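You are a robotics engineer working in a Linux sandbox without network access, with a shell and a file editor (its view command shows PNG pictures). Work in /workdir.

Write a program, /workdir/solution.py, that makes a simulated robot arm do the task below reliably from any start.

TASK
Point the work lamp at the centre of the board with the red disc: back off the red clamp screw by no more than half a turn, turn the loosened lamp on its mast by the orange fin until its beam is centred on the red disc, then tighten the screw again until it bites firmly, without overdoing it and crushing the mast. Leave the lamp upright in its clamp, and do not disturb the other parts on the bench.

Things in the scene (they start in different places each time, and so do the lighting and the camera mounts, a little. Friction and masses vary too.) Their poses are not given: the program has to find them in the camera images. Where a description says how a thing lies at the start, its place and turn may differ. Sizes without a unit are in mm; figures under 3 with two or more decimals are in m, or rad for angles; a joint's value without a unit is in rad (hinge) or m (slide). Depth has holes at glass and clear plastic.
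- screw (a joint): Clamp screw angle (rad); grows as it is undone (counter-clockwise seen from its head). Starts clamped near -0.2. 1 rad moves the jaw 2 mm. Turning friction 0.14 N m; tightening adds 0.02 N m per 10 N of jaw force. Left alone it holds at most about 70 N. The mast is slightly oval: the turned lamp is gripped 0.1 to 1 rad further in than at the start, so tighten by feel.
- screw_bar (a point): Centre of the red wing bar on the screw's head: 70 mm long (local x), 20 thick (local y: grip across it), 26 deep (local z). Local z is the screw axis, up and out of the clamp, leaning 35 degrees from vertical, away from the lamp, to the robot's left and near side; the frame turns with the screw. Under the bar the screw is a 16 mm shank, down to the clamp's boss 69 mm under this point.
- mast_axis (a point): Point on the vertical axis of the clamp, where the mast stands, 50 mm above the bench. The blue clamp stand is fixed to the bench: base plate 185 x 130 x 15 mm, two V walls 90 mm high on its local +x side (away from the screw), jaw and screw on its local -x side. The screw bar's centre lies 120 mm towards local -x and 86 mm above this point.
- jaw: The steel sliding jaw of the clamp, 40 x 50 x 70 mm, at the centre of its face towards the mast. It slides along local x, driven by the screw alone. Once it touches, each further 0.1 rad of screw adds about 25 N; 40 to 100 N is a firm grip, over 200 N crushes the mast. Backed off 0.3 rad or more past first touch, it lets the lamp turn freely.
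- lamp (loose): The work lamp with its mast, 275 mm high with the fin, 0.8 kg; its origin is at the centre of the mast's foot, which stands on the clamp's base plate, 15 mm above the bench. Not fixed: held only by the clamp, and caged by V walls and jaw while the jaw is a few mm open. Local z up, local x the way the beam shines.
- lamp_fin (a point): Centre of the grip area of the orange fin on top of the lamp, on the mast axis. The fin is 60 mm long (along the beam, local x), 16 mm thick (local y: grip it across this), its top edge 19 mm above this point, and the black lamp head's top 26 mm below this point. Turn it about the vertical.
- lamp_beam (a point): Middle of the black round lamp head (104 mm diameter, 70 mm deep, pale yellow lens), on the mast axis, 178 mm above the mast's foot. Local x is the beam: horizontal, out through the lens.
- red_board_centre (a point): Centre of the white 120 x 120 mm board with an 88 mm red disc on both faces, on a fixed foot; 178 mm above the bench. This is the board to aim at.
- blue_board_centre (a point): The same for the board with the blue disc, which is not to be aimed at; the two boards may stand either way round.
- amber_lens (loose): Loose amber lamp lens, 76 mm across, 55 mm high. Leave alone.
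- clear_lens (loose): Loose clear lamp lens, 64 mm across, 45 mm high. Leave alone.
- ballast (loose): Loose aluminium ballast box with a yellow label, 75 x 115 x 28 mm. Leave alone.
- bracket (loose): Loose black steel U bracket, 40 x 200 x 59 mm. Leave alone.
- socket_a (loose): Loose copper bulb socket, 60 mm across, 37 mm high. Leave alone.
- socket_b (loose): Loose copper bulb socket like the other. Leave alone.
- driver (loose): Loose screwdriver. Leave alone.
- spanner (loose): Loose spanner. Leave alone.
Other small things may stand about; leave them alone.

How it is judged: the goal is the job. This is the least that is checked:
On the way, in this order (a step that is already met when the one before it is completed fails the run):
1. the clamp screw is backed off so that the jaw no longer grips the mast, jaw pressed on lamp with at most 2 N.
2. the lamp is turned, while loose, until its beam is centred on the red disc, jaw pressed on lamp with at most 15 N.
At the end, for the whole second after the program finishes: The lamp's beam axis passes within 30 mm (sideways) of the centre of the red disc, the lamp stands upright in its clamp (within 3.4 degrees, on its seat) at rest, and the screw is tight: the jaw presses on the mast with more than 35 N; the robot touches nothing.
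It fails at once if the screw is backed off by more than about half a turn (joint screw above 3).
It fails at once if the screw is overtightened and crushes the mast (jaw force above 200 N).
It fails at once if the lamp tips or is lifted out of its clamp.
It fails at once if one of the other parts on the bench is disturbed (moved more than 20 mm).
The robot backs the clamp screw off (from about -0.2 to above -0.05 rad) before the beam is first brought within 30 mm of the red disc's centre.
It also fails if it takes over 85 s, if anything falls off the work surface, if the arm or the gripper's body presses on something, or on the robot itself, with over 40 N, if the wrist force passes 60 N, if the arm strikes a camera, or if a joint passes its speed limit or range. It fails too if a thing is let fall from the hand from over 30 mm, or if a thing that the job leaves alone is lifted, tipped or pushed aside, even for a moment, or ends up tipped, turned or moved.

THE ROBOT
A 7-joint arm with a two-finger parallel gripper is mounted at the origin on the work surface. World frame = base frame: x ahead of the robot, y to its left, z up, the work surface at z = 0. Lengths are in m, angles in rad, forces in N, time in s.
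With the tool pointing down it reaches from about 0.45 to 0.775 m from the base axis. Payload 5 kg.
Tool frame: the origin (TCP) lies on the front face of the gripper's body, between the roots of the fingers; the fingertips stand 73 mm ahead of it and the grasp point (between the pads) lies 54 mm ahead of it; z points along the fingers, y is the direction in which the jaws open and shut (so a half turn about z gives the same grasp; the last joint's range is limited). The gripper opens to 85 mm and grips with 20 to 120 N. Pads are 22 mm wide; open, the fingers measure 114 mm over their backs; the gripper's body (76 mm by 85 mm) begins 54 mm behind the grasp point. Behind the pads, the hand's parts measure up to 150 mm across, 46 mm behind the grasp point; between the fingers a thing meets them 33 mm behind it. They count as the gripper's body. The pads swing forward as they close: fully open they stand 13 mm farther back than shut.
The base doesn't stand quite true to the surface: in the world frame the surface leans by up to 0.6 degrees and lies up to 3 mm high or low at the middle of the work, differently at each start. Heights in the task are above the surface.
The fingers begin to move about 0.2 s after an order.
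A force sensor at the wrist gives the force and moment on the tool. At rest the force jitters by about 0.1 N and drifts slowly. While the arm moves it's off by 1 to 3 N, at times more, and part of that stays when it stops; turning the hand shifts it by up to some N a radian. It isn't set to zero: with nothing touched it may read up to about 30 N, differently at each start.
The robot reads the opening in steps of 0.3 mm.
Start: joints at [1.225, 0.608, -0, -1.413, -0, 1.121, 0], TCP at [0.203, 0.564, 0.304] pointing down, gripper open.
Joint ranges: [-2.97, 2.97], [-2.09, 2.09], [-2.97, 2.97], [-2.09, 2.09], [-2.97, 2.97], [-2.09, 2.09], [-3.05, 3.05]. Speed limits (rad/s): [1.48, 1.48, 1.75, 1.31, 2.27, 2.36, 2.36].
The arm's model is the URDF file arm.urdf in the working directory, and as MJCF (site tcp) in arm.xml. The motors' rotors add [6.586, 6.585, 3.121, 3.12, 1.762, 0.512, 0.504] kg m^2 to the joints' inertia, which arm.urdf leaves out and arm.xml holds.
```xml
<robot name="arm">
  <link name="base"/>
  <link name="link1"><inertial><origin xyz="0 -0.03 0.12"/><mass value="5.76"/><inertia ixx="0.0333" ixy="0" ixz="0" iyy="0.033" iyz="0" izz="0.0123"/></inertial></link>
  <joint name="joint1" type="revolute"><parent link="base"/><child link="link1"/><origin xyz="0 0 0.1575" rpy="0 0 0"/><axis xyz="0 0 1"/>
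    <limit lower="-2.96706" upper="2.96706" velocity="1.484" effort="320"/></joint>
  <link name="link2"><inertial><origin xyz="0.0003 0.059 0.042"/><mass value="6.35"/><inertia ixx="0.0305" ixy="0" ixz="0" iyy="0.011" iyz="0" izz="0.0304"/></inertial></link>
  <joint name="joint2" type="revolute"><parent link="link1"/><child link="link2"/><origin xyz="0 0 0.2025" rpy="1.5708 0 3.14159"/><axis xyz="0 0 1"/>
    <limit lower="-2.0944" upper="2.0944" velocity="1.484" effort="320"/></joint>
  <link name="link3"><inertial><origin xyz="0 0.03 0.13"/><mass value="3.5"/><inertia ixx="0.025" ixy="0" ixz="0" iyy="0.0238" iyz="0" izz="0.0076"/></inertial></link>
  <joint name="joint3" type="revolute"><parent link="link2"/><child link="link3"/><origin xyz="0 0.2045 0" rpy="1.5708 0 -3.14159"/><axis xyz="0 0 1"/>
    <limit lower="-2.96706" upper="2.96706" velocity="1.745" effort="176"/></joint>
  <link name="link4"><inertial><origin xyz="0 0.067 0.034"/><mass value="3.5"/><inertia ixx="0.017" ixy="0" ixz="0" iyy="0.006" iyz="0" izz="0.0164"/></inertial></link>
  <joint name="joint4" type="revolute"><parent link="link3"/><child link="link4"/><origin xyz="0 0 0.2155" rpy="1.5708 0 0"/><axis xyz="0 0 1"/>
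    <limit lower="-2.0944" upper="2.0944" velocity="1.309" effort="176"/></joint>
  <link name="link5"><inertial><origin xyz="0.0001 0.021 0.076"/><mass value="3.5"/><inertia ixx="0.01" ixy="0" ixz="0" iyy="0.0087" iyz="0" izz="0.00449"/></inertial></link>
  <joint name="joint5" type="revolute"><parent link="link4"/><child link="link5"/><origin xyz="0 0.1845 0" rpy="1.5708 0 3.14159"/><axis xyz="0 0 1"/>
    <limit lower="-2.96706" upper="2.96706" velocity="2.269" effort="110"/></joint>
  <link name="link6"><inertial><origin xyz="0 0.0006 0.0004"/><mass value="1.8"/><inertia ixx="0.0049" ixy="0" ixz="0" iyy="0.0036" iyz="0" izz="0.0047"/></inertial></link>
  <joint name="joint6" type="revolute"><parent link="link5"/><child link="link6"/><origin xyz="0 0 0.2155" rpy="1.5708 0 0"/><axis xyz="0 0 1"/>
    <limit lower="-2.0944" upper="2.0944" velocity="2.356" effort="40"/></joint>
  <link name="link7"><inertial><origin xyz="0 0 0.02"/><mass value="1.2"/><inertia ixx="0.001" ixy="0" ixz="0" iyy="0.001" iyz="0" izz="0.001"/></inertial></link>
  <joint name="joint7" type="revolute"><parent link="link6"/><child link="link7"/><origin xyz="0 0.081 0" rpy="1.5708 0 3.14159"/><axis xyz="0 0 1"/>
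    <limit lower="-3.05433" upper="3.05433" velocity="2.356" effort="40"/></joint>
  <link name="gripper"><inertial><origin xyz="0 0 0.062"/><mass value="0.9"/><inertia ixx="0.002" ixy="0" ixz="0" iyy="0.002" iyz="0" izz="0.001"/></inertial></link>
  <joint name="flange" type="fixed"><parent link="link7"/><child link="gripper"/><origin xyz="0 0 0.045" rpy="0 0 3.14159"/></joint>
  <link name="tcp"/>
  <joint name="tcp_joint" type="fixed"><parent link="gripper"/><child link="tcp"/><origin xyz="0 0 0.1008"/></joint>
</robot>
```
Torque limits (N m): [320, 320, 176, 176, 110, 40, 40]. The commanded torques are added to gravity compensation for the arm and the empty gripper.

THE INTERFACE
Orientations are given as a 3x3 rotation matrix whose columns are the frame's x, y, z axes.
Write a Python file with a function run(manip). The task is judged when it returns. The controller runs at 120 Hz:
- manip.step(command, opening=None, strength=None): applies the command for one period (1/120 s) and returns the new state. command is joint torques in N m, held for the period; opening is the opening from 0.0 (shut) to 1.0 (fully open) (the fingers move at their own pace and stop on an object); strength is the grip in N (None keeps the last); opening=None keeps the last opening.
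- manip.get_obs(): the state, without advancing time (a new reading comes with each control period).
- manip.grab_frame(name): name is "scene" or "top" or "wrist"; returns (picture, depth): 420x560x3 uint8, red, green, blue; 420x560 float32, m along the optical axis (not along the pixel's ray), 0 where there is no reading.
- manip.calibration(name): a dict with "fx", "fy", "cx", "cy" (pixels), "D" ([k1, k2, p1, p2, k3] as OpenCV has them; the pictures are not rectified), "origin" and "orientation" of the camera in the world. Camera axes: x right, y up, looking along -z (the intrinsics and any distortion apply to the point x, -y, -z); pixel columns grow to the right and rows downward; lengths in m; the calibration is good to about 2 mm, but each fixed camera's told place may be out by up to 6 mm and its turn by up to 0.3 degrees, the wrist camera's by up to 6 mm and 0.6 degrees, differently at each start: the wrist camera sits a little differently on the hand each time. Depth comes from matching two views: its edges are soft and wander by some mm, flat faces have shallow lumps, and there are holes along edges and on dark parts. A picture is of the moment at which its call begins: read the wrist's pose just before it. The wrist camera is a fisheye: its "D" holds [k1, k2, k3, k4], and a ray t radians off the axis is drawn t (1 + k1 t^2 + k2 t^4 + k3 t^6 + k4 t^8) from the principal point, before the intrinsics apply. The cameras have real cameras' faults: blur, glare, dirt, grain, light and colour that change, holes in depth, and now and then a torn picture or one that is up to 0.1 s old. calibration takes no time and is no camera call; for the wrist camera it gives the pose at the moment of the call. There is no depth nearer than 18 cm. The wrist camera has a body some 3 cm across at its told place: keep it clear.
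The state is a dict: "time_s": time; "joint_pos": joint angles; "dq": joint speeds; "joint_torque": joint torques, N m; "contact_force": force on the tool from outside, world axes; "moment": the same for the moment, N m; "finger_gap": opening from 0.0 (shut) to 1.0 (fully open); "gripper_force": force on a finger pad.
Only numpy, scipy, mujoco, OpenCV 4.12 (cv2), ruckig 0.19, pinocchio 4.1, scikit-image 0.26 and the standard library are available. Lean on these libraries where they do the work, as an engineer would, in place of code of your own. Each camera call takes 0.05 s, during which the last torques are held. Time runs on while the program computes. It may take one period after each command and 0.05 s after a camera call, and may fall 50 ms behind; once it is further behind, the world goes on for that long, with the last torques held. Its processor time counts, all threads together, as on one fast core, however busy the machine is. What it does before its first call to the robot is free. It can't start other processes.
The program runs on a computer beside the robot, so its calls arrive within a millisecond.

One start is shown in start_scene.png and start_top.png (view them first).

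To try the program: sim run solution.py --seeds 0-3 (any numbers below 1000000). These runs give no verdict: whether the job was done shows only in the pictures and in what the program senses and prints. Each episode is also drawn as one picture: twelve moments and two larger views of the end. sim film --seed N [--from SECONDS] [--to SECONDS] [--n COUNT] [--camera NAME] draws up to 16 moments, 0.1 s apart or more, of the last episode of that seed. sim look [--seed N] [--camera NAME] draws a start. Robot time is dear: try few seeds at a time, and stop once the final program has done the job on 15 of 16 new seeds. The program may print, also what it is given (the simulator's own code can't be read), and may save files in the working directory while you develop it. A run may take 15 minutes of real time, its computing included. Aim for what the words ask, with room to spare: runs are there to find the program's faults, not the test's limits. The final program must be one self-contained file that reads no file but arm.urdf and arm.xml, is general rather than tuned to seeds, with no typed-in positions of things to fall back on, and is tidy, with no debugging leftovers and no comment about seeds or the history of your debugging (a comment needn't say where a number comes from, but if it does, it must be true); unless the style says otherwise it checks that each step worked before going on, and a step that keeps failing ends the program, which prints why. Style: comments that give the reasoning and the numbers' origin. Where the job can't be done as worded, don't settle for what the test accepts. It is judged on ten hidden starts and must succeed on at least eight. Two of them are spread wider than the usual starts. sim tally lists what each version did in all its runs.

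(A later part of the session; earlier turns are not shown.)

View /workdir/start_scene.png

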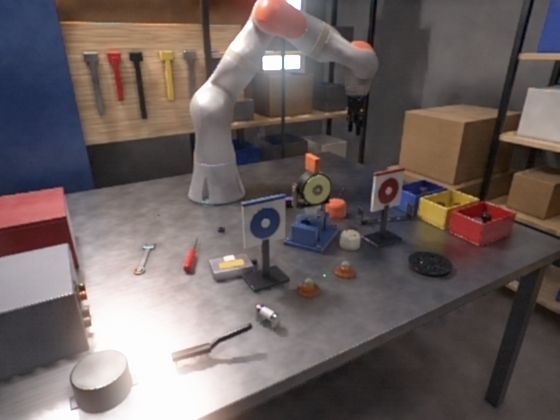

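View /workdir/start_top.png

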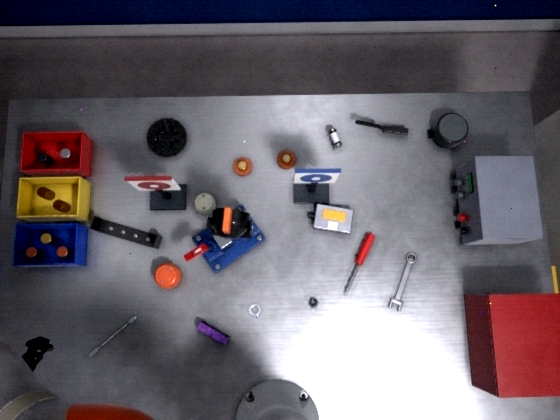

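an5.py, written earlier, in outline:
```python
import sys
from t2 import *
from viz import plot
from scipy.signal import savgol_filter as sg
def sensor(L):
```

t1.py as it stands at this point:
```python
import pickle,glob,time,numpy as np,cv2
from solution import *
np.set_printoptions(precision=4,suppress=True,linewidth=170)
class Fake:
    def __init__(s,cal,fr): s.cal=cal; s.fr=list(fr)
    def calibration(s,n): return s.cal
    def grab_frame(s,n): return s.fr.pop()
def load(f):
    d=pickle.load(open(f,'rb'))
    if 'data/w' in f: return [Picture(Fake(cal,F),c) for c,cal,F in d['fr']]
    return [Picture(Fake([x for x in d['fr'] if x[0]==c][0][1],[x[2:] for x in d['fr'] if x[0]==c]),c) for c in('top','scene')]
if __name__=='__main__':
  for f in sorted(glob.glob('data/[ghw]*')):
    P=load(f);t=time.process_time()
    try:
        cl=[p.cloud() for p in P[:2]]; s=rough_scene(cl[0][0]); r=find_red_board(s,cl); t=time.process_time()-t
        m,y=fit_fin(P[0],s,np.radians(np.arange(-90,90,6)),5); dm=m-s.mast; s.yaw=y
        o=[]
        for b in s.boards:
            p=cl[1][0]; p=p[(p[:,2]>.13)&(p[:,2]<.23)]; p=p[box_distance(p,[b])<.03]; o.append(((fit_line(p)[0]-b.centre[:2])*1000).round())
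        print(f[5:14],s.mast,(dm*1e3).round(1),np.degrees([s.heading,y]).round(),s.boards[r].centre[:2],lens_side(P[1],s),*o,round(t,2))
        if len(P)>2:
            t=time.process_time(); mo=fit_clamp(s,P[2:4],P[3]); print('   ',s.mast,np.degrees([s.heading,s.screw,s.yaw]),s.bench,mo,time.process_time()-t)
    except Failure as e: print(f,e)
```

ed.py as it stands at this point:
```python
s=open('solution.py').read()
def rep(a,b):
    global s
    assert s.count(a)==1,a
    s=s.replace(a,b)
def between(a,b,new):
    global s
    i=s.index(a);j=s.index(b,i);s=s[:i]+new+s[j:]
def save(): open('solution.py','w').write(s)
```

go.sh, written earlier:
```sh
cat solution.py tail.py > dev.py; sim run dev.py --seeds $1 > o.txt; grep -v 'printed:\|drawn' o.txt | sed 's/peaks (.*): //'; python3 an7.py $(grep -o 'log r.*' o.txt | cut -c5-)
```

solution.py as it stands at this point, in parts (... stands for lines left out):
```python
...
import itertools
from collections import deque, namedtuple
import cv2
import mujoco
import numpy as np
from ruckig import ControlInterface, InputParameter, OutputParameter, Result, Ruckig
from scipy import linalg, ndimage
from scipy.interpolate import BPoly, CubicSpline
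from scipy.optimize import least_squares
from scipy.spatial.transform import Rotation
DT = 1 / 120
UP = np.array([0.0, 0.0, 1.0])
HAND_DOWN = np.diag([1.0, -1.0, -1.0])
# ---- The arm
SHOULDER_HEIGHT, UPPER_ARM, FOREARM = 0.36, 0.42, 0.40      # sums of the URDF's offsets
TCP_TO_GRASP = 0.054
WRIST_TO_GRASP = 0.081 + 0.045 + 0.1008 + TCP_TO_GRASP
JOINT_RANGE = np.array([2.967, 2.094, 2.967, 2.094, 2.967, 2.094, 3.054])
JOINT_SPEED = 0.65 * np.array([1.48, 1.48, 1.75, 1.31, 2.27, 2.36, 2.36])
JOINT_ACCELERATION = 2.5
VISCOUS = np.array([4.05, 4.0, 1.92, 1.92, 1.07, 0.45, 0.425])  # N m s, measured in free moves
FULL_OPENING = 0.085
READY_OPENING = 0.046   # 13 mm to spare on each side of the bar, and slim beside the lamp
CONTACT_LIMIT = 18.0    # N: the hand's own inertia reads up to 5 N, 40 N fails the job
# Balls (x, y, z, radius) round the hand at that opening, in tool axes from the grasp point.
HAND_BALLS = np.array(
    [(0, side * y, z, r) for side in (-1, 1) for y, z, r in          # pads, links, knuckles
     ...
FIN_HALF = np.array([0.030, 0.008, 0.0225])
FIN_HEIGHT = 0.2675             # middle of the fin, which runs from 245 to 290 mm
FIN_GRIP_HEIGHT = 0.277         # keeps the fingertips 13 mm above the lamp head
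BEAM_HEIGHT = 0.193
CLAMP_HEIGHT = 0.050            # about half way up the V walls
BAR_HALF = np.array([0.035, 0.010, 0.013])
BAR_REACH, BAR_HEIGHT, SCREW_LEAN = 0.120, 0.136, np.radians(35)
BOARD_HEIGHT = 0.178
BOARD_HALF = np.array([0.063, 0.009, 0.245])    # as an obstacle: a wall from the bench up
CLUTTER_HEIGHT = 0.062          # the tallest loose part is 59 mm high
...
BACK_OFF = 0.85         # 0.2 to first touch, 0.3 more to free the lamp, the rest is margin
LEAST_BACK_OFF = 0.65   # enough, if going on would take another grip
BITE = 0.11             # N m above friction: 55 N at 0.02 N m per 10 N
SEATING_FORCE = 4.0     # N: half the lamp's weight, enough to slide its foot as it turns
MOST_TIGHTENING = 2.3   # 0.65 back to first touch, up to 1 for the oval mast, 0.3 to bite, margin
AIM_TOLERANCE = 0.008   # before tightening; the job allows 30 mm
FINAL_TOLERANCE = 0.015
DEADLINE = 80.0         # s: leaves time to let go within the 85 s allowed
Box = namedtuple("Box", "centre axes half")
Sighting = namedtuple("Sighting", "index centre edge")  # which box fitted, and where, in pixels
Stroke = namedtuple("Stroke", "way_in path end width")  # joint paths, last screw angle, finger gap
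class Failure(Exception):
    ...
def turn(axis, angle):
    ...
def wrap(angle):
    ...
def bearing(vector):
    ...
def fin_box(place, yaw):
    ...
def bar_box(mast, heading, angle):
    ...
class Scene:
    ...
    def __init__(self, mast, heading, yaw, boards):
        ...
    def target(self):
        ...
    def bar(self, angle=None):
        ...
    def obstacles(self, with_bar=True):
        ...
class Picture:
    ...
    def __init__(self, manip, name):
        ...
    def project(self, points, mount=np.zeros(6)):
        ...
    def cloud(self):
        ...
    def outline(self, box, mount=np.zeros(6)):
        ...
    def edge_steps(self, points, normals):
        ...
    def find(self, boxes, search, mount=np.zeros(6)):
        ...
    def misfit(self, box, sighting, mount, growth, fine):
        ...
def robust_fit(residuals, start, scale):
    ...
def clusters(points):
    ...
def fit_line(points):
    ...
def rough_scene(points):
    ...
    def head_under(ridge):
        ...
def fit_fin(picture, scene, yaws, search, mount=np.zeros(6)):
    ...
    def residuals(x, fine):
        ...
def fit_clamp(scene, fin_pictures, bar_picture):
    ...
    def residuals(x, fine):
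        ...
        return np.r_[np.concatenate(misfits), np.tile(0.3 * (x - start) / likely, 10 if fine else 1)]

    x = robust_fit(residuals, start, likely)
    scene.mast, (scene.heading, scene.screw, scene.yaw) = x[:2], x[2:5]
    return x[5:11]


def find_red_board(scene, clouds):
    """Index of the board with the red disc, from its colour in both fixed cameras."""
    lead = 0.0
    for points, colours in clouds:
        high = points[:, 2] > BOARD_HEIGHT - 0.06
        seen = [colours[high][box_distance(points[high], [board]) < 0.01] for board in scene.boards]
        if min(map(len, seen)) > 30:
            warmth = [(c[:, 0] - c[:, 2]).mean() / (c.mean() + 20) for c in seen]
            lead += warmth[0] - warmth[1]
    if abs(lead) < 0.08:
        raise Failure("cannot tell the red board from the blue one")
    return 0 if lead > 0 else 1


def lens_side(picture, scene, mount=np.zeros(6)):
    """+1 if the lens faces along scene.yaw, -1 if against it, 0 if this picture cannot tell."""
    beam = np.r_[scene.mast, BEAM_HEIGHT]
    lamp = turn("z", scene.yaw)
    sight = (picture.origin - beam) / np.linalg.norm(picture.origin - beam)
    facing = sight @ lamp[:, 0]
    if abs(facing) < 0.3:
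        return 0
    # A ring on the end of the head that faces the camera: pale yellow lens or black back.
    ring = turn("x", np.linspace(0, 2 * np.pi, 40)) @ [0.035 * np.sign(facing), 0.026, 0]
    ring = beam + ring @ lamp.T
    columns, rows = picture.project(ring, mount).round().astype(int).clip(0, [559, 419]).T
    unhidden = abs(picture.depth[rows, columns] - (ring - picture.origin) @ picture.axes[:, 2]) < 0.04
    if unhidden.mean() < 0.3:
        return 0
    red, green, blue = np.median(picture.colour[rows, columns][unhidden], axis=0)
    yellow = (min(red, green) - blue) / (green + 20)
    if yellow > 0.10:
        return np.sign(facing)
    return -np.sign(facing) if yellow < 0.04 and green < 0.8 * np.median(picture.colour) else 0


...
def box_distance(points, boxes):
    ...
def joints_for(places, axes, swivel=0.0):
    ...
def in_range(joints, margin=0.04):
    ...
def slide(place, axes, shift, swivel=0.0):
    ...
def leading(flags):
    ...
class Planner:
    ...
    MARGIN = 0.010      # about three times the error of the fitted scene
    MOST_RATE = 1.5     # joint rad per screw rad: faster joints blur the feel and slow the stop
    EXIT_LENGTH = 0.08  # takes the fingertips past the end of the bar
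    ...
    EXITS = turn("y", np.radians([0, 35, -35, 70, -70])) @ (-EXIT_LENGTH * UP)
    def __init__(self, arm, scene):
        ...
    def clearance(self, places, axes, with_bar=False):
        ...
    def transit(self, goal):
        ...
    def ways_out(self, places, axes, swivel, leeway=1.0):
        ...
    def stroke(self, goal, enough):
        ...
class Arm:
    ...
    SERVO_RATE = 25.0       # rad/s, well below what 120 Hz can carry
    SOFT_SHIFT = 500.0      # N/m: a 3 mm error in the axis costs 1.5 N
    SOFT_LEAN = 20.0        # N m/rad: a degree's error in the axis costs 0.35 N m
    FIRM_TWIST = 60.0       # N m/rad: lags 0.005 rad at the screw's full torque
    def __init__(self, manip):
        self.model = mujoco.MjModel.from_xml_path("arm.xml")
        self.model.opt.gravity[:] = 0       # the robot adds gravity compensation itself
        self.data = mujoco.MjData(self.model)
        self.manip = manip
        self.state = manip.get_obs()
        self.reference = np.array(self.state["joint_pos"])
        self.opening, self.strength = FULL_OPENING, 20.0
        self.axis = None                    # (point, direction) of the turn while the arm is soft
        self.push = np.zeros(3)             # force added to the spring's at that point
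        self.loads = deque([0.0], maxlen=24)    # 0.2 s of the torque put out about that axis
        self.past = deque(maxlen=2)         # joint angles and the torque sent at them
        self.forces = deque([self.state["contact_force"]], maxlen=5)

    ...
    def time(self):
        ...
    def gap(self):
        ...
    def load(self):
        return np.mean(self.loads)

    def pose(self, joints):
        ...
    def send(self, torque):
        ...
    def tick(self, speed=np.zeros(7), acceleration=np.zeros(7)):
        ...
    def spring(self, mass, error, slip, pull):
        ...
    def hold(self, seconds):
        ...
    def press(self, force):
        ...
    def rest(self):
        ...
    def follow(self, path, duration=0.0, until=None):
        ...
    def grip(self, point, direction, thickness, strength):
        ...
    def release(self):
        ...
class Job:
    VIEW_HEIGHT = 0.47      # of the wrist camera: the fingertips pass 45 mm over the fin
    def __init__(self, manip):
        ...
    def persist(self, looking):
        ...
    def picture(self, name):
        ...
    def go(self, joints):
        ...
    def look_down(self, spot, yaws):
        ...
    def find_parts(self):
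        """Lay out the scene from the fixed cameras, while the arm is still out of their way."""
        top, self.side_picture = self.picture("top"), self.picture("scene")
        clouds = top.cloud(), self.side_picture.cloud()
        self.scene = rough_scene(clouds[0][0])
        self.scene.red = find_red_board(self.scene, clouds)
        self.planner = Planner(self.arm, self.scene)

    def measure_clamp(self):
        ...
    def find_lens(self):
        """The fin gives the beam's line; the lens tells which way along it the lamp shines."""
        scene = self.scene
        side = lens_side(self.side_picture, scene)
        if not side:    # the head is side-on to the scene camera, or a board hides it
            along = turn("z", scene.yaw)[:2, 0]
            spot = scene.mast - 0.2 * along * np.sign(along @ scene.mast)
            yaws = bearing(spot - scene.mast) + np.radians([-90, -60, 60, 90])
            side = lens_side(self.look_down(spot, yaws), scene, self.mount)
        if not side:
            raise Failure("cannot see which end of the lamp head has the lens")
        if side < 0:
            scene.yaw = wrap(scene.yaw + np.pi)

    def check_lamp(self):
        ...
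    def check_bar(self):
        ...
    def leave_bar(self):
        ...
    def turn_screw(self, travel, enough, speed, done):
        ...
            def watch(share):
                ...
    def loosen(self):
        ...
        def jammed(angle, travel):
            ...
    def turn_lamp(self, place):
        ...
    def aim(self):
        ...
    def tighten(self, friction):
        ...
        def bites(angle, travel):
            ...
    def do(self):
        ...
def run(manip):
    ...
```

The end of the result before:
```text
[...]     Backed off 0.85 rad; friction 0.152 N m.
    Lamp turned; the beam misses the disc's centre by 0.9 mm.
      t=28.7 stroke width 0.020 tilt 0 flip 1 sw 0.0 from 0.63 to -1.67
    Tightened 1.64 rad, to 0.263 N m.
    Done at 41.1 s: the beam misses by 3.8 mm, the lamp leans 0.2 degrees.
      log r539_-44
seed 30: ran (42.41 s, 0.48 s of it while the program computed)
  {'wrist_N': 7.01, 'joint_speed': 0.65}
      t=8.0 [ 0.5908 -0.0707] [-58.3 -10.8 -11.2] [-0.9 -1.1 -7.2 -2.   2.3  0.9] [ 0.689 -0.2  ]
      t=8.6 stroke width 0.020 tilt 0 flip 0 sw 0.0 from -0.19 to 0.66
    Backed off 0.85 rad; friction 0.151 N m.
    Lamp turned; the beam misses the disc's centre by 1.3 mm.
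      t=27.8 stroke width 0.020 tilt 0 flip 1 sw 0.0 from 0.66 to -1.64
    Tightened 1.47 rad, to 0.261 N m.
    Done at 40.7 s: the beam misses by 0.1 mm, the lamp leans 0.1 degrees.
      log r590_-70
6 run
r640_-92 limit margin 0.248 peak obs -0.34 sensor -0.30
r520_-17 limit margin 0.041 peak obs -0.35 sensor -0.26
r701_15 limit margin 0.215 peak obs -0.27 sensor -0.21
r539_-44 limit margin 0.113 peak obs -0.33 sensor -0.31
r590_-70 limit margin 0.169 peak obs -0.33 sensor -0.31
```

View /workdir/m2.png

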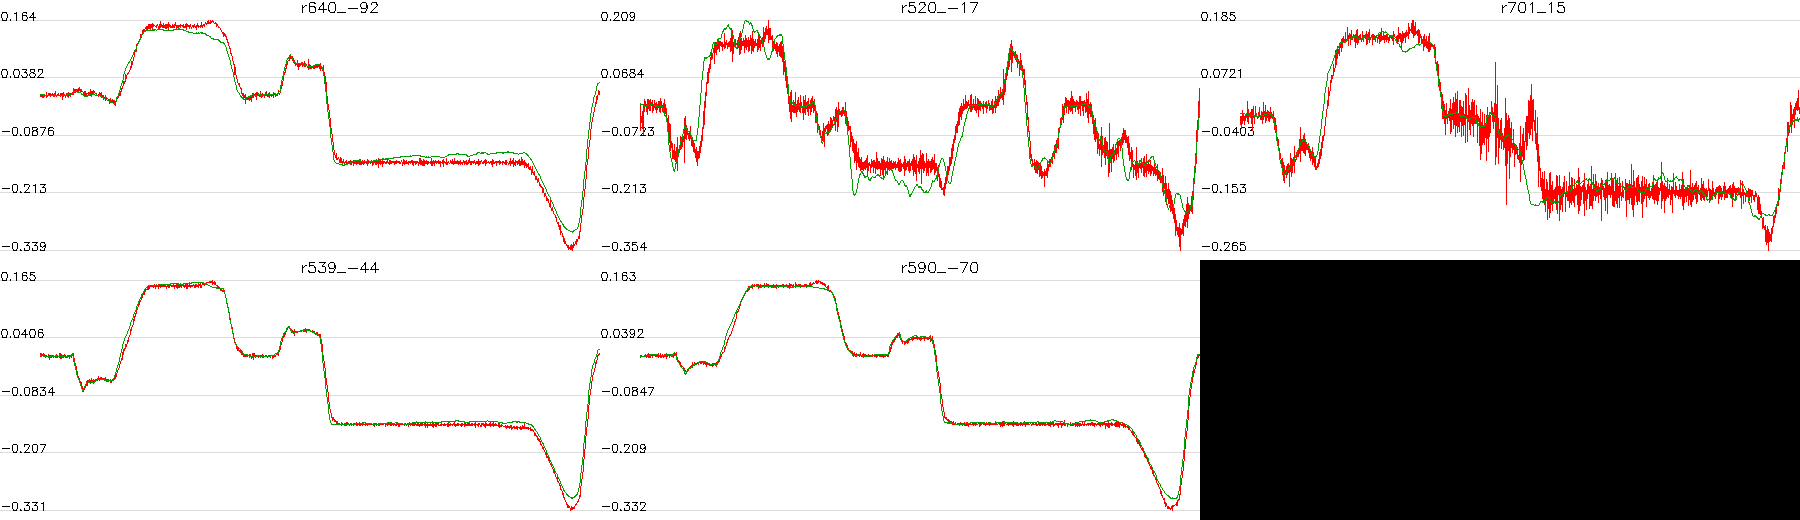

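```bash
cd /workdir; cat > an6.py <<'E'
from an5 import *
m,D=arm.model,arm.data
def terms(L):
    q=np.array([l[0]['joint_pos'] for l in L]);t=np.array([l[4] for l in L]);T=np.array([l[0]['time_s'] for l in L])
    v=np.gradient(q,DT,axis=0);a=np.zeros_like(q);a[1:-1]=np.diff(q,2,axis=0)/DT**2;I=[];JJ=[];C=[];G=[]
    for i in range(len(q)):
        D.qpos[:]=q[i];D.qvel[:]=v[i];mujoco.mj_forward(m,D);M=np.zeros((7,7));mujoco.mj_fullM(m,D,M);I.append(M@a[i]);C.append(D.qfrc_bias.copy());w=np.zeros(7)
        if L[i][2] is not None:
            J=np.zeros((6,7));mujoco.mj_jac(m,D,J[:3],J[3:],L[i][2][0],m.site_bodyid[0]);Mi=np.linalg.solve(M,J.T);w=Mi@np.linalg.solve(J@Mi,np.r_[0,0,0,L[i][2][1]])
        JJ.append(w)
    return np.array(I),np.array(C),a,v,(t+np.roll(t,-1,0))/2,np.array(JJ),T
H=np.hanning(32)[1:-1];H/=H.sum();sm=lambda x:ndimage.convolve1d(x,H,axis=0);pl=[]
for n in sys.argv[1:]:
    L=pickle.load(open(f'data/{n}.pkl','rb'))['log'];I,C,a,v,t,W,T=terms(L)
    free=~ndimage.binary_dilation(np.array([l[2] is not None for l in L])|(np.gradient(T)>.009),iterations=20);free[:20]=free[-20:]=0
    for j in range(7):
        X=np.stack([sm(I[:,j]+C[:,j]),sm(v[:,j])],1);c,r=np.linalg.lstsq(X[free],sm(t[:,j])[free],rcond=None)[:2]
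        X=np.stack([sm(I[:,j]+C[:,j]-a[:,j]*m.dof_armature[j]),sm(a[:,j]*m.dof_armature[j]),sm(v[:,j]),sm(np.gradient(I[:,j])),sm(np.tanh(v[:,j]/.01))],1);c2,r2=np.linalg.lstsq(X[free],sm(t[:,j])[free],rcond=None)[:2]
        print(j,c,np.sqrt(r/free.sum()),c2,np.sqrt(r2/free.sum()))
    S=list(strokes(L));c=lambda j:np.concatenate([s[j] for s in S])
    obs=lambda k:sm(((t-k*(I+C)-VISCOUS*v)*W).sum(1))[c(0)]
    pl.append(plot([(n,np.c_[obs(1),sm(c(3)),obs(.987)])],w=1800,h=400))
cv2.imwrite('m2.png',np.vstack(pl))
E
python3 an6.py r520_-17 r701_15 r501_95; python3 - <<'E'
from t1 import *
d=pickle.load(open('data/rfail1323.pkl','rb'));P=[Picture(Fake(cal,F),c) for c,cal,F in d['fr']]
s=rough_scene(P[0].cloud()[0]);m0=s.mast;mo=fit_clamp(s,P[2:4],P[4]);print(m0,s.mast,np.degrees(s.yaw));r=[]
for p in (P[1],P[5],P[7]):
    c=p.project(np.r_[s.mast,.193])[0];r.append(cv2.resize(cv2.getRectSubPix(p.colour[...,::-1].astype(np.uint8),(120,120),tuple(map(float,c))),None,fx=5,fy=5))
cv2.imwrite('m.png',np.hstack(r))
E
```

View /workdir/m2.png

View /workdir/m.png

```text
0 [0.9895 4.0733] [0.0055] [ 0.9975  0.9873  4.0722 -0.0094 -0.0002] [0.0046]
1 [0.9907 4.0251] [0.0104] [ 0.9986  0.9876  4.0357  0.0004 -0.0044] [0.0096]
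2 [0.9948 1.9607] [0.0077] [ 0.9974  0.9838  1.9784  0.0143 -0.0049] [0.0034]
3 [0.9894 1.9512] [0.0104] [ 0.9983  0.986   1.9611 -0.0106 -0.0014] [0.0095]
4 [0.9857 1.0723] [0.0016] [ 0.9778  0.9854  1.0805 -0.0008 -0.0019] [0.0013]
5 [0.9869 0.4499] [0.0017] [ 0.9761  0.9871  0.4478 -0.0163  0.0003] [0.0016]
6 [0.9858 0.4243] [0.0005] [ 0.6715  0.9868  0.4241 -0.0184  0.    ] [0.0002]
0 [0.9907 4.0786] [0.0064] [ 0.996   0.988   4.078  -0.0012 -0.0003] [0.006]
1 [0.9914 3.9962] [0.0131] [ 0.9977  0.9874  3.9989  0.0008 -0.0009] [0.0118]
2 [0.9958 1.9291] [0.0048] [ 0.9972  0.9888  1.9303  0.018  -0.0001] [0.0038]
3 [0.9898 1.9219] [0.0085] [ 0.9963  0.9863  1.9343 -0.0036 -0.002 ] [0.0059]
4 [0.986  1.0662] [0.0018] [ 0.9758  0.9861  1.0675 -0.0096 -0.0007] [0.0015]
5 [0.9861 0.4498] [0.0019] [ 0.974   0.9861  0.45   -0.0083  0.0002] [0.0017]
6 [0.9859 0.4243] [0.0005] [ 0.6668  0.9868  0.4241 -0.0197  0.    ] [0.0002]
0 [0.9895 4.0747] [0.0072] [ 0.997   0.9875  4.0721 -0.0104  0.0001] [0.006]
1 [0.991  4.0118] [0.0103] [ 0.995   0.9892  4.0027 -0.0033  0.0016] [0.01]
2 [0.9999 1.9087] [0.004] [ 0.9997  0.922   4.1936  0.022  -0.0278] [0.0036]
3 [0.9889 1.9654] [0.0112] [ 0.9971  0.9859  1.9776 -0.0034 -0.0045] [0.0099]
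4 [0.9855 1.0705] [0.0022] [ 0.9774  0.9853  1.0734 -0.0082 -0.0024] [0.0016]
5 [0.987 0.45 ] [0.0025] [ 0.9871  0.9871  0.4536  0.0044 -0.0009] [0.0025]
6 [0.9857 0.4243] [0.0009] [ 0.6722  0.9868  0.4241 -0.0187 -0.    ] [0.0002]
[ 0.7063 -0.0472] [ 0.703  -0.0445] -0.4871763135710029
```

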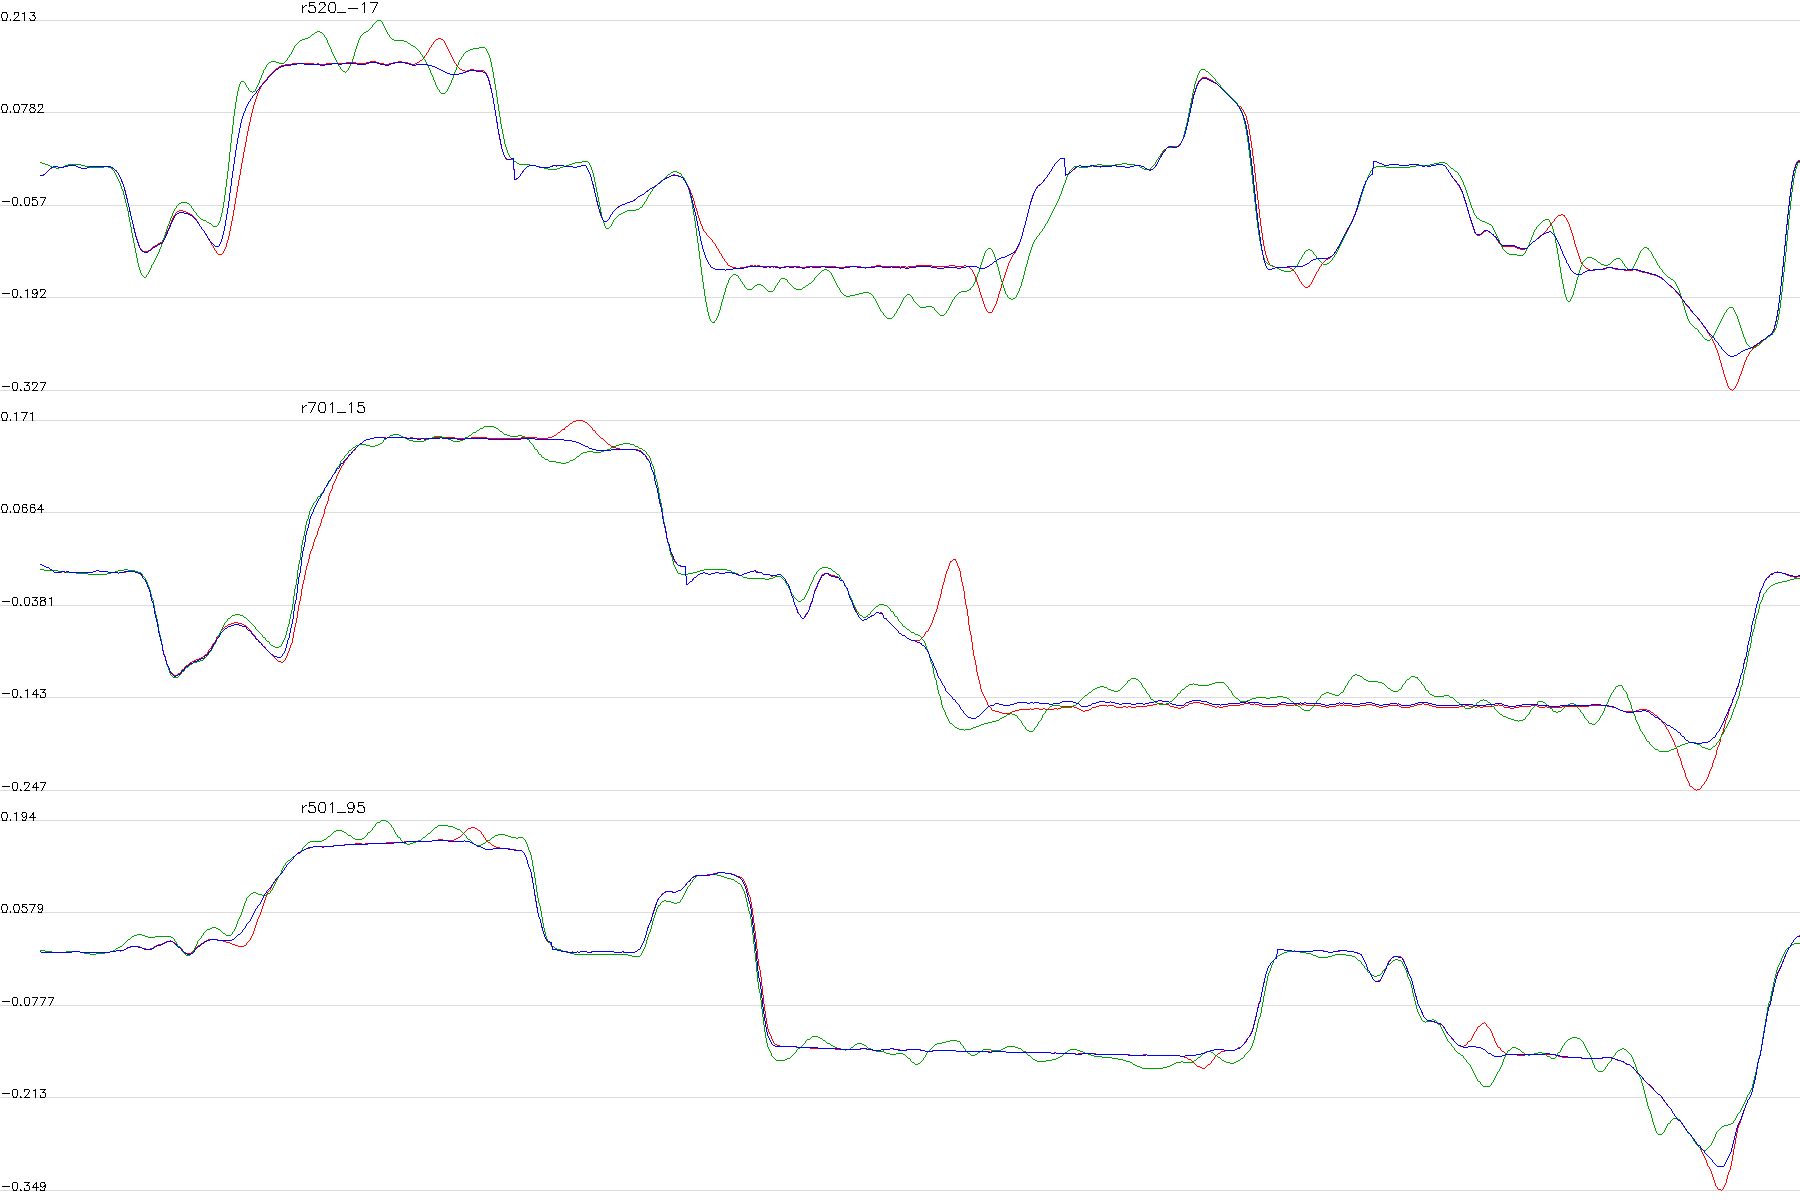

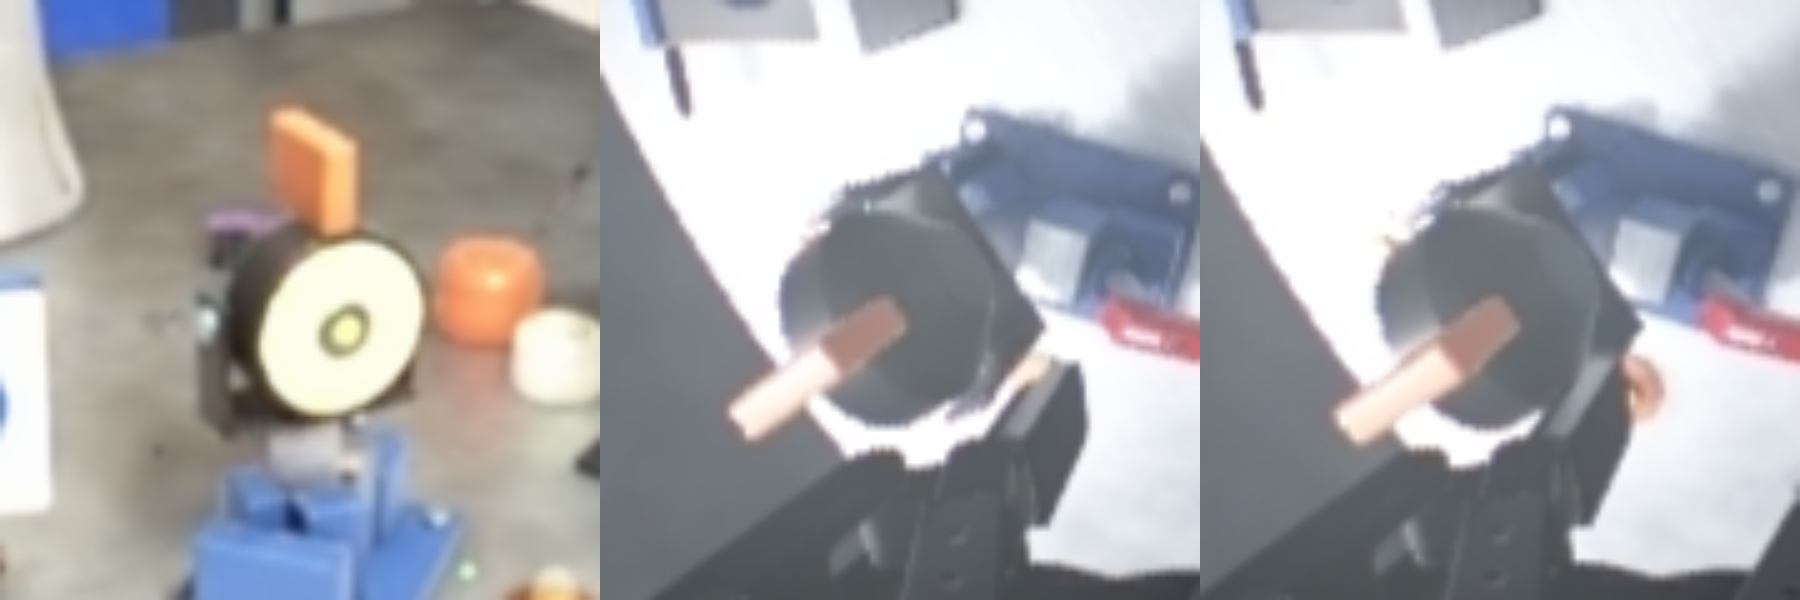

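```bash
cd /workdir; python3 - <<'E'
from ed import *
rep("np.array([4.05, 4.0, 1.92, 1.92, 1.07, 0.45, 0.425])  # N m s, measured in free moves","np.array([4.07, 4.01, 1.93, 1.95, 1.07, 0.45, 0.424])   # N m s, measured in free moves\nROTOR_SHARE = 0.987     # of arm.xml's rotor inertias, measured likewise")
rep("        self.data = mujoco.MjData","        self.model.dof_armature[:] *= ROTOR_SHARE\n        self.data = mujoco.MjData")
rep("deque([0.0], maxlen=24)    # 0.2 s of the torque put out about that axis","deque([0.0] * 30, maxlen=30)   # 0.25 s of the torque put out about that axis")
rep("        return np.mean(self.loads)","        \"\"\"Torque about the axis; the tapered window cancels the noise of differencing.\"\"\"\n        return np.average(self.loads, weights=np.hanning(len(self.loads)))")
between("    # A ring on the end","# ------------------------------------------------------------------------------ ---- Planning"[:20],'''    circle = turn("x", np.linspace(0, 2 * np.pi, 40)) @ [0, 1, 0] @ lamp.T
    end = beam + 0.035 * np.sign(facing) * lamp[:, 0]

    def reds(points):   # of those points that nothing hides
        columns, rows = picture.project(points, mount).round().astype(int).clip(0, [559, 419]).T
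        hidden = picture.depth[rows, columns] < (points - picture.origin) @ picture.axes[:, 2] - 0.06
        return picture.colour[rows, columns, 0][~hidden | (picture.depth[rows, columns] == 0)]

    # The end that faces the camera is the pale lens, about as bright in red as the orange fin,
    # or else the back, as black as the head's rim. Hue is no guide: glare bleaches the lens.
    face, rim = reds(end + 0.026 * circle), reds(beam + 0.048 * circle)
    fin = reds(np.r_[scene.mast, FIN_HEIGHT] + 0.01 * np.vstack([circle, 0.4 * circle]))
    if min(len(face), len(rim), len(fin)) < 12:
        return 0
    black, bright = np.percentile(rim, 10), np.percentile(fin, 80)
    paleness = (np.median(face) - black) / max(bright - black, 20)
    return np.sign(facing) * (1 if paleness > 0.4 else -1 if paleness < 0.25 else 0)


''')
rep("bearing(spot - scene.mast) + np.radians([-90, -60, 60, 90])","bearing(scene.mast - spot) + np.radians([-60, 0, 60])    # the hand out of the way")
save()
E
cat > t6.py <<'E'
import t1,solution,glob,pickle,numpy as np
from t1 import *
src=open('solution.py').read().replace("    return np.sign(facing) * (1 if","    print('%.2f'%paleness,end=' ')\n    return np.sign(facing) * (1 if").replace("    if abs(lead) <","    print('lead %.2f'%lead,end=' ')\n    if abs(lead) <");G={};exec(src,G)
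for f in sorted(glob.glob('data/[ghr]*')):
    d=pickle.load(open(f,'rb'))
    if not d['fr']: continue
    P=[Picture(Fake(cal,F),c) for c,cal,F in d['fr']] if '/r' in f else load(f)
    cl=[p.cloud() for p in P[:2]];s=rough_scene(cl[0][0]);print(f[5:15],end=' ');G['find_red_board'](s,cl)
    if abs(s.yaw)>np.pi/2: s.yaw=wrap(s.yaw+np.pi)
    if '/r' in f: mo=fit_clamp(s,P[2:4],P[4])
    print(G['lens_side'](P[1],s),[G['lens_side'](p,s,mo) for p in P[5:]] if 'fail' in f else '',round(np.degrees(s.yaw)))
E
python3 t6.py
```

```text
g0_5220633 lead -1.29 0.99 1.0  -24
g1_6067227 lead 0.95 1.86 1.0  22
g2_4451038 lead -0.95 0.64 1.0  -9
g3_5003058 lead -1.03 0.37 0.0  -32
g4_7299817 lead 0.95 0.43 1.0  -26
g5_8148437 lead 0.94 0.36 0.0  -13
h_11085660 lead 1.00 1.01 1.0  28
h_13239179 lead -0.52 0.29 0.0  -26
h_14480172 lead 0.45 0.49 1.0  -10
h_23818362 lead 1.20 0.87 1.0  -9
h_49437402 lead 1.29 1.16 1.0  -24
h_56370979 lead 0.92 0.86 1.0  21
h_56556673 lead 1.10 1.23 1.0  -16
h_5711997. lead 0.40 0.57 1.0  -33
h_58421139 lead 1.07 0.95 1.0  23
h_62778568 lead -0.91 0.84 1.0  -5
h_62842833 lead -1.12 1.10 1.0  -34
h_63002640 lead 1.28 1.16 1.0  -34
h_66771661 lead -0.94 1.32 1.0  -27
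h_67159945 lead 0.81 0.80 1.0  9
h_70994862 lead 1.02 0.51 1.0  7
h_72434399 lead 0.90 0.37 0.0  -18
h_73355501 lead -1.15 1.82 1.0  -11
h_75826145 lead 0.89 0.68 1.0  -1
h_89797923 lead -0.86 0.52 1.0  -3
h_91375580 lead 1.31 2.59 1.0  3
r501_95.pk lead 1.04 0.97 1.0  28
r520_-17.p lead 0.67 0.78 1.0  15
r539_-44.p lead 0.94 1.29 1.0  -11
r590_-70.p lead -1.06 0.67 1.0  -11
r617_-3.pk lead 0.93 1.91 1.0  18
r640_-92.p lead -1.01 0.71 1.0  -31
r640_-93.p lead -1.01 0.71 1.0  -31
r701_15.pk lead 0.81 1.11 1.0  -14
r711_-15.p lead 0.99 0.46 1.0  -12
rfail1323. lead -0.86 1.31 0.07 0.17 0.08 1.0 [np.float64(1.0), np.float64(1.0), np.float64(1.0)] 0
```

```bash
cd /workdir; python3 - <<'E'
from ed import *
rep('''def lens_side(picture, scene, mount=np.zeros(6)):
    """+1 if the lens faces along scene.yaw, -1 if against it, 0 if this picture cannot tell."""''','''def lens_evidence(picture, scene, mount=np.zeros(6)):
    """Positive if the lens faces along scene.yaw, negative if against it, near 0 if unclear."""''')
between("    def reds(points)","# ------------------------------------------------------------------------------ ---- Planning"[:20],'''    def colours(points):    # of those points that nothing hides
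        columns, rows = picture.project(points, mount).round().astype(int).clip(0, [559, 419]).T
        depths = picture.depth[rows, columns]
        hidden = (depths > 0) & (depths < (points - picture.origin) @ picture.axes[:, 2] - 0.06)
        return picture.colour[rows, columns][~hidden]

    face, rim = colours(end + 0.026 * circle), colours(beam + 0.048 * circle)
    fin = colours(np.r_[scene.mast, FIN_HEIGHT] + 0.01 * np.vstack([circle, 0.4 * circle]))
    if min(len(face), len(rim), len(fin)) < 12:
        return 0
    # The end that faces the camera is the lens or the black back. Shade leaves the lens yellow and
    # glare leaves it bright, so both count, on a scale from the black rim (0) to the fin's red (1).
    black, bright = np.percentile(rim[:, 0], 10), np.percentile(fin[:, 0], 80)
    red, green, blue = np.median(face, axis=0)
    paleness = (red - black + 1.5 * max(min(red, green) - blue, 0)) / max(bright - black, 20)
    return np.sign(facing) * (paleness - 0.3)


''')
rep("side = lens_side(self.side_picture, scene)\n        if not side:    # the head is side-on to the scene camera, or a board hides it","side = lens_evidence(self.side_picture, scene)\n        if abs(side) < 0.15:    # the head is side-on to the scene camera, hidden or in deep shade")
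rep("side = lens_side(self.look_down","side += lens_evidence(self.look_down")
rep("        if not side:\n","        if abs(side) < 0.05:\n")
save()
E
sed -i "s/lens_side/lens_evidence/g" t6.py t1.py; python3 t6.py | awk '{printf "%s ",$4} END{print $0}'; sh go.sh 27,28,31-34
```

View /workdir/m2.png

```text
1.5402777194976807 2.2555556297302246 0.7866851687431335 0.4063037037849426 0.48867619037628174 0.38202762603759766 1.0774509906768799 0.35517245531082153 0.565740704536438 1.130861759185791 1.763664722442627 1.182283639907837 1.7853889465332031 0.7811688780784607 1.103597640991211 1.1188368797302246 1.7782866954803467 1.6672618389129639 1.7551250457763672 0.9230877757072449 0.5273480415344238 0.3620486855506897 2.536283016204834 0.8413189053535461 0.6069148778915405 3.593059778213501 1.0421786308288574 0.8330531716346741 1.9028608798980713 0.9249683022499084 2.214644432067871 0.8264222741127014 0.8264222741127014 1.243272304534912 0.4592040181159973 1.2188680171966553 rfail1323. lead -0.86 1.2188680171966553 [np.float64(0.23315687477588654), np.float64(0.1328141689300537), np.float64(0.2225806564092636)] 0
seed 27: ran (44.45 s, 0.51 s of it while the program computed)
  {'wrist_N': 6.05, 'joint_speed': 0.65}
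      t=8.2 [ 0.703  -0.0445] [-48.4 -11.9  -0.5] [-4.3  2.8 -8.4 -0.9 -0.7  0. ] [0.655 0.259]
      t=8.7 stroke width 0.020 tilt 0 flip 0 sw 0.0 from -0.21 to 0.64
    Backed off 0.85 rad; friction 0.150 N m.
    Lamp turned; the beam misses the disc's centre by 2.4 mm.
      t=29.4 stroke width 0.020 tilt 0 flip 1 sw 0.0 from 0.64 to -1.66
    Tightened 1.77 rad, to 0.261 N m.
    Done at 42.7 s: the beam misses by 3.5 mm, the lamp leans 0.2 degrees.
      log r703_-44
seed 28: ran (55.03 s, 1.3 s of it while the program computed)
  {'wrist_N': 8.71, 'joint_speed': 0.65}
      t=7.8 [0.7014 0.0158] [-71.6 -12.5 -14.2] [ 1.4  3.8 -2.4 -1.   1.2  0.6] [ 0.641 -0.205]
      t=8.4 stroke width 0.024 tilt 15 flip 0 sw 0.0 from -0.22 to 0.63
    Backed off 0.85 rad; friction 0.148 N m.
    Lamp turned; the beam misses the disc's centre by 1.2 mm.
      t=29.1 stroke width 0.020 tilt 40 flip 1 sw -0.5 from 0.63 to -0.97
      t=42.3 stroke width 0.024 tilt 35 flip 0 sw -0.5 from -0.97 to -1.08
    Tightened 1.71 rad, to 0.258 N m.
    Done at 53.2 s: the beam misses by 2.2 mm, the lamp leans 0.3 degrees.
      log r701_15
seed 31: ran (42.51 s, 0.71 s of it while the program computed)
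  {'wrist_N': 8.8, 'joint_speed': 0.65}
      t=8.1 [ 0.5811 -0.0069] [-32.3  -7.8  15.1] [-4.5  4.  -3.1  1.2 -4.2 -1. ] [ 0.694 -0.151]
      t=8.7 stroke width 0.020 tilt 25 flip 0 sw 0.0 from -0.14 to 0.71
    Backed off 0.85 rad; friction 0.149 N m.
    Lamp turned; the beam misses the disc's centre by 0.4 mm.
      t=28.1 stroke width 0.028 tilt 5 flip 0 sw 0.0 from 0.71 to -1.35
    Tightened 1.67 rad, to 0.260 N m.
    Done at 40.7 s: the beam misses by 3.0 mm, the lamp leans 0.2 degrees.
      log r581_-6
seed 32: ran (42.39 s, 0.51 s of it while the program computed)
  {'wrist_N': 7.06, 'joint_speed': 0.65}
      t=7.9 [0.5046 0.081 ] [-56.5  -8.2  -3.2] [-0.6  1.4 -2.2  0.1  0.4  0.4] [0.633 0.308]
      t=8.5 stroke width 0.020 tilt 0 flip 0 sw 0.0 from -0.14 to 0.71
    Backed off 0.85 rad; friction 0.151 N m.
    Lamp turned; the beam misses the disc's centre by 1.5 mm.
      t=28.1 stroke width 0.020 tilt 0 flip 1 sw 0.0 from 0.71 to -1.59
    Tightened 1.61 rad, to 0.263 N m.
    Done at 40.6 s: the beam misses by 0.8 mm, the lamp leans 0.1 degrees.
      log r504_80
seed 33: ran (43.3 s, 0.47 s of it while the program computed)
  {'wrist_N': 5.88, 'joint_speed': 0.65}
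      t=7.8 [0.6602 0.0586] [-52.7 -14.3  -1.7] [-1.1  9.  -8.8  0.5 -0.8 -0.1] [0.615 0.322]
      t=8.4 stroke width 0.020 tilt 0 flip 0 sw 0.0 from -0.25 to 0.60
    Backed off 0.85 rad; friction 0.151 N m.
    Lamp turned; the beam misses the disc's centre by 1.5 mm.
      t=29.3 stroke width 0.020 tilt 10 flip 1 sw 0.0 from 0.60 to -1.70
    Tightened 1.66 rad, to 0.263 N m.
    Done at 41.6 s: the beam misses by 2.0 mm, the lamp leans 0.2 degrees.
      log r660_58
seed 34: ran (42.82 s, 0.6 s of it while the program computed)
  {'wrist_N': 7.98, 'joint_speed': 0.65}
      t=8.0 [0.6056 0.0876] [-24.1 -11.3  33.6] [ 1.9 -1.2 -5.7  3.  -0.9 -0.1] [0.656 0.327]
      t=8.5 stroke width 0.020 tilt 15 flip 0 sw 0.0 from -0.20 to 0.65
    Backed off 0.85 rad; friction 0.151 N m.
    Lamp turned; the beam misses the disc's centre by 3.5 mm.
      t=27.6 stroke width 0.024 tilt 5 flip 0 sw 0.0 from 0.65 to -1.18
    Tightened 1.51 rad, to 0.262 N m.
    Done at 41.1 s: the beam misses by 0.9 mm, the lamp leans 0.2 degrees.
      log r605_87
6 run
r703_-44 limit margin 0.354 peak obs -0.33 sensor -0.33
r701_15 limit margin 0.211 peak obs -0.28 sensor -0.21
r581_-6 limit margin 0.069 peak obs -0.32 sensor -0.29
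r504_80 limit margin 0.162 peak obs -0.33 sensor -0.33
r660_58 limit margin 0.327 peak obs -0.35 sensor -0.33
r605_87 limit margin 0.048 peak obs -0.34 sensor -0.34
```

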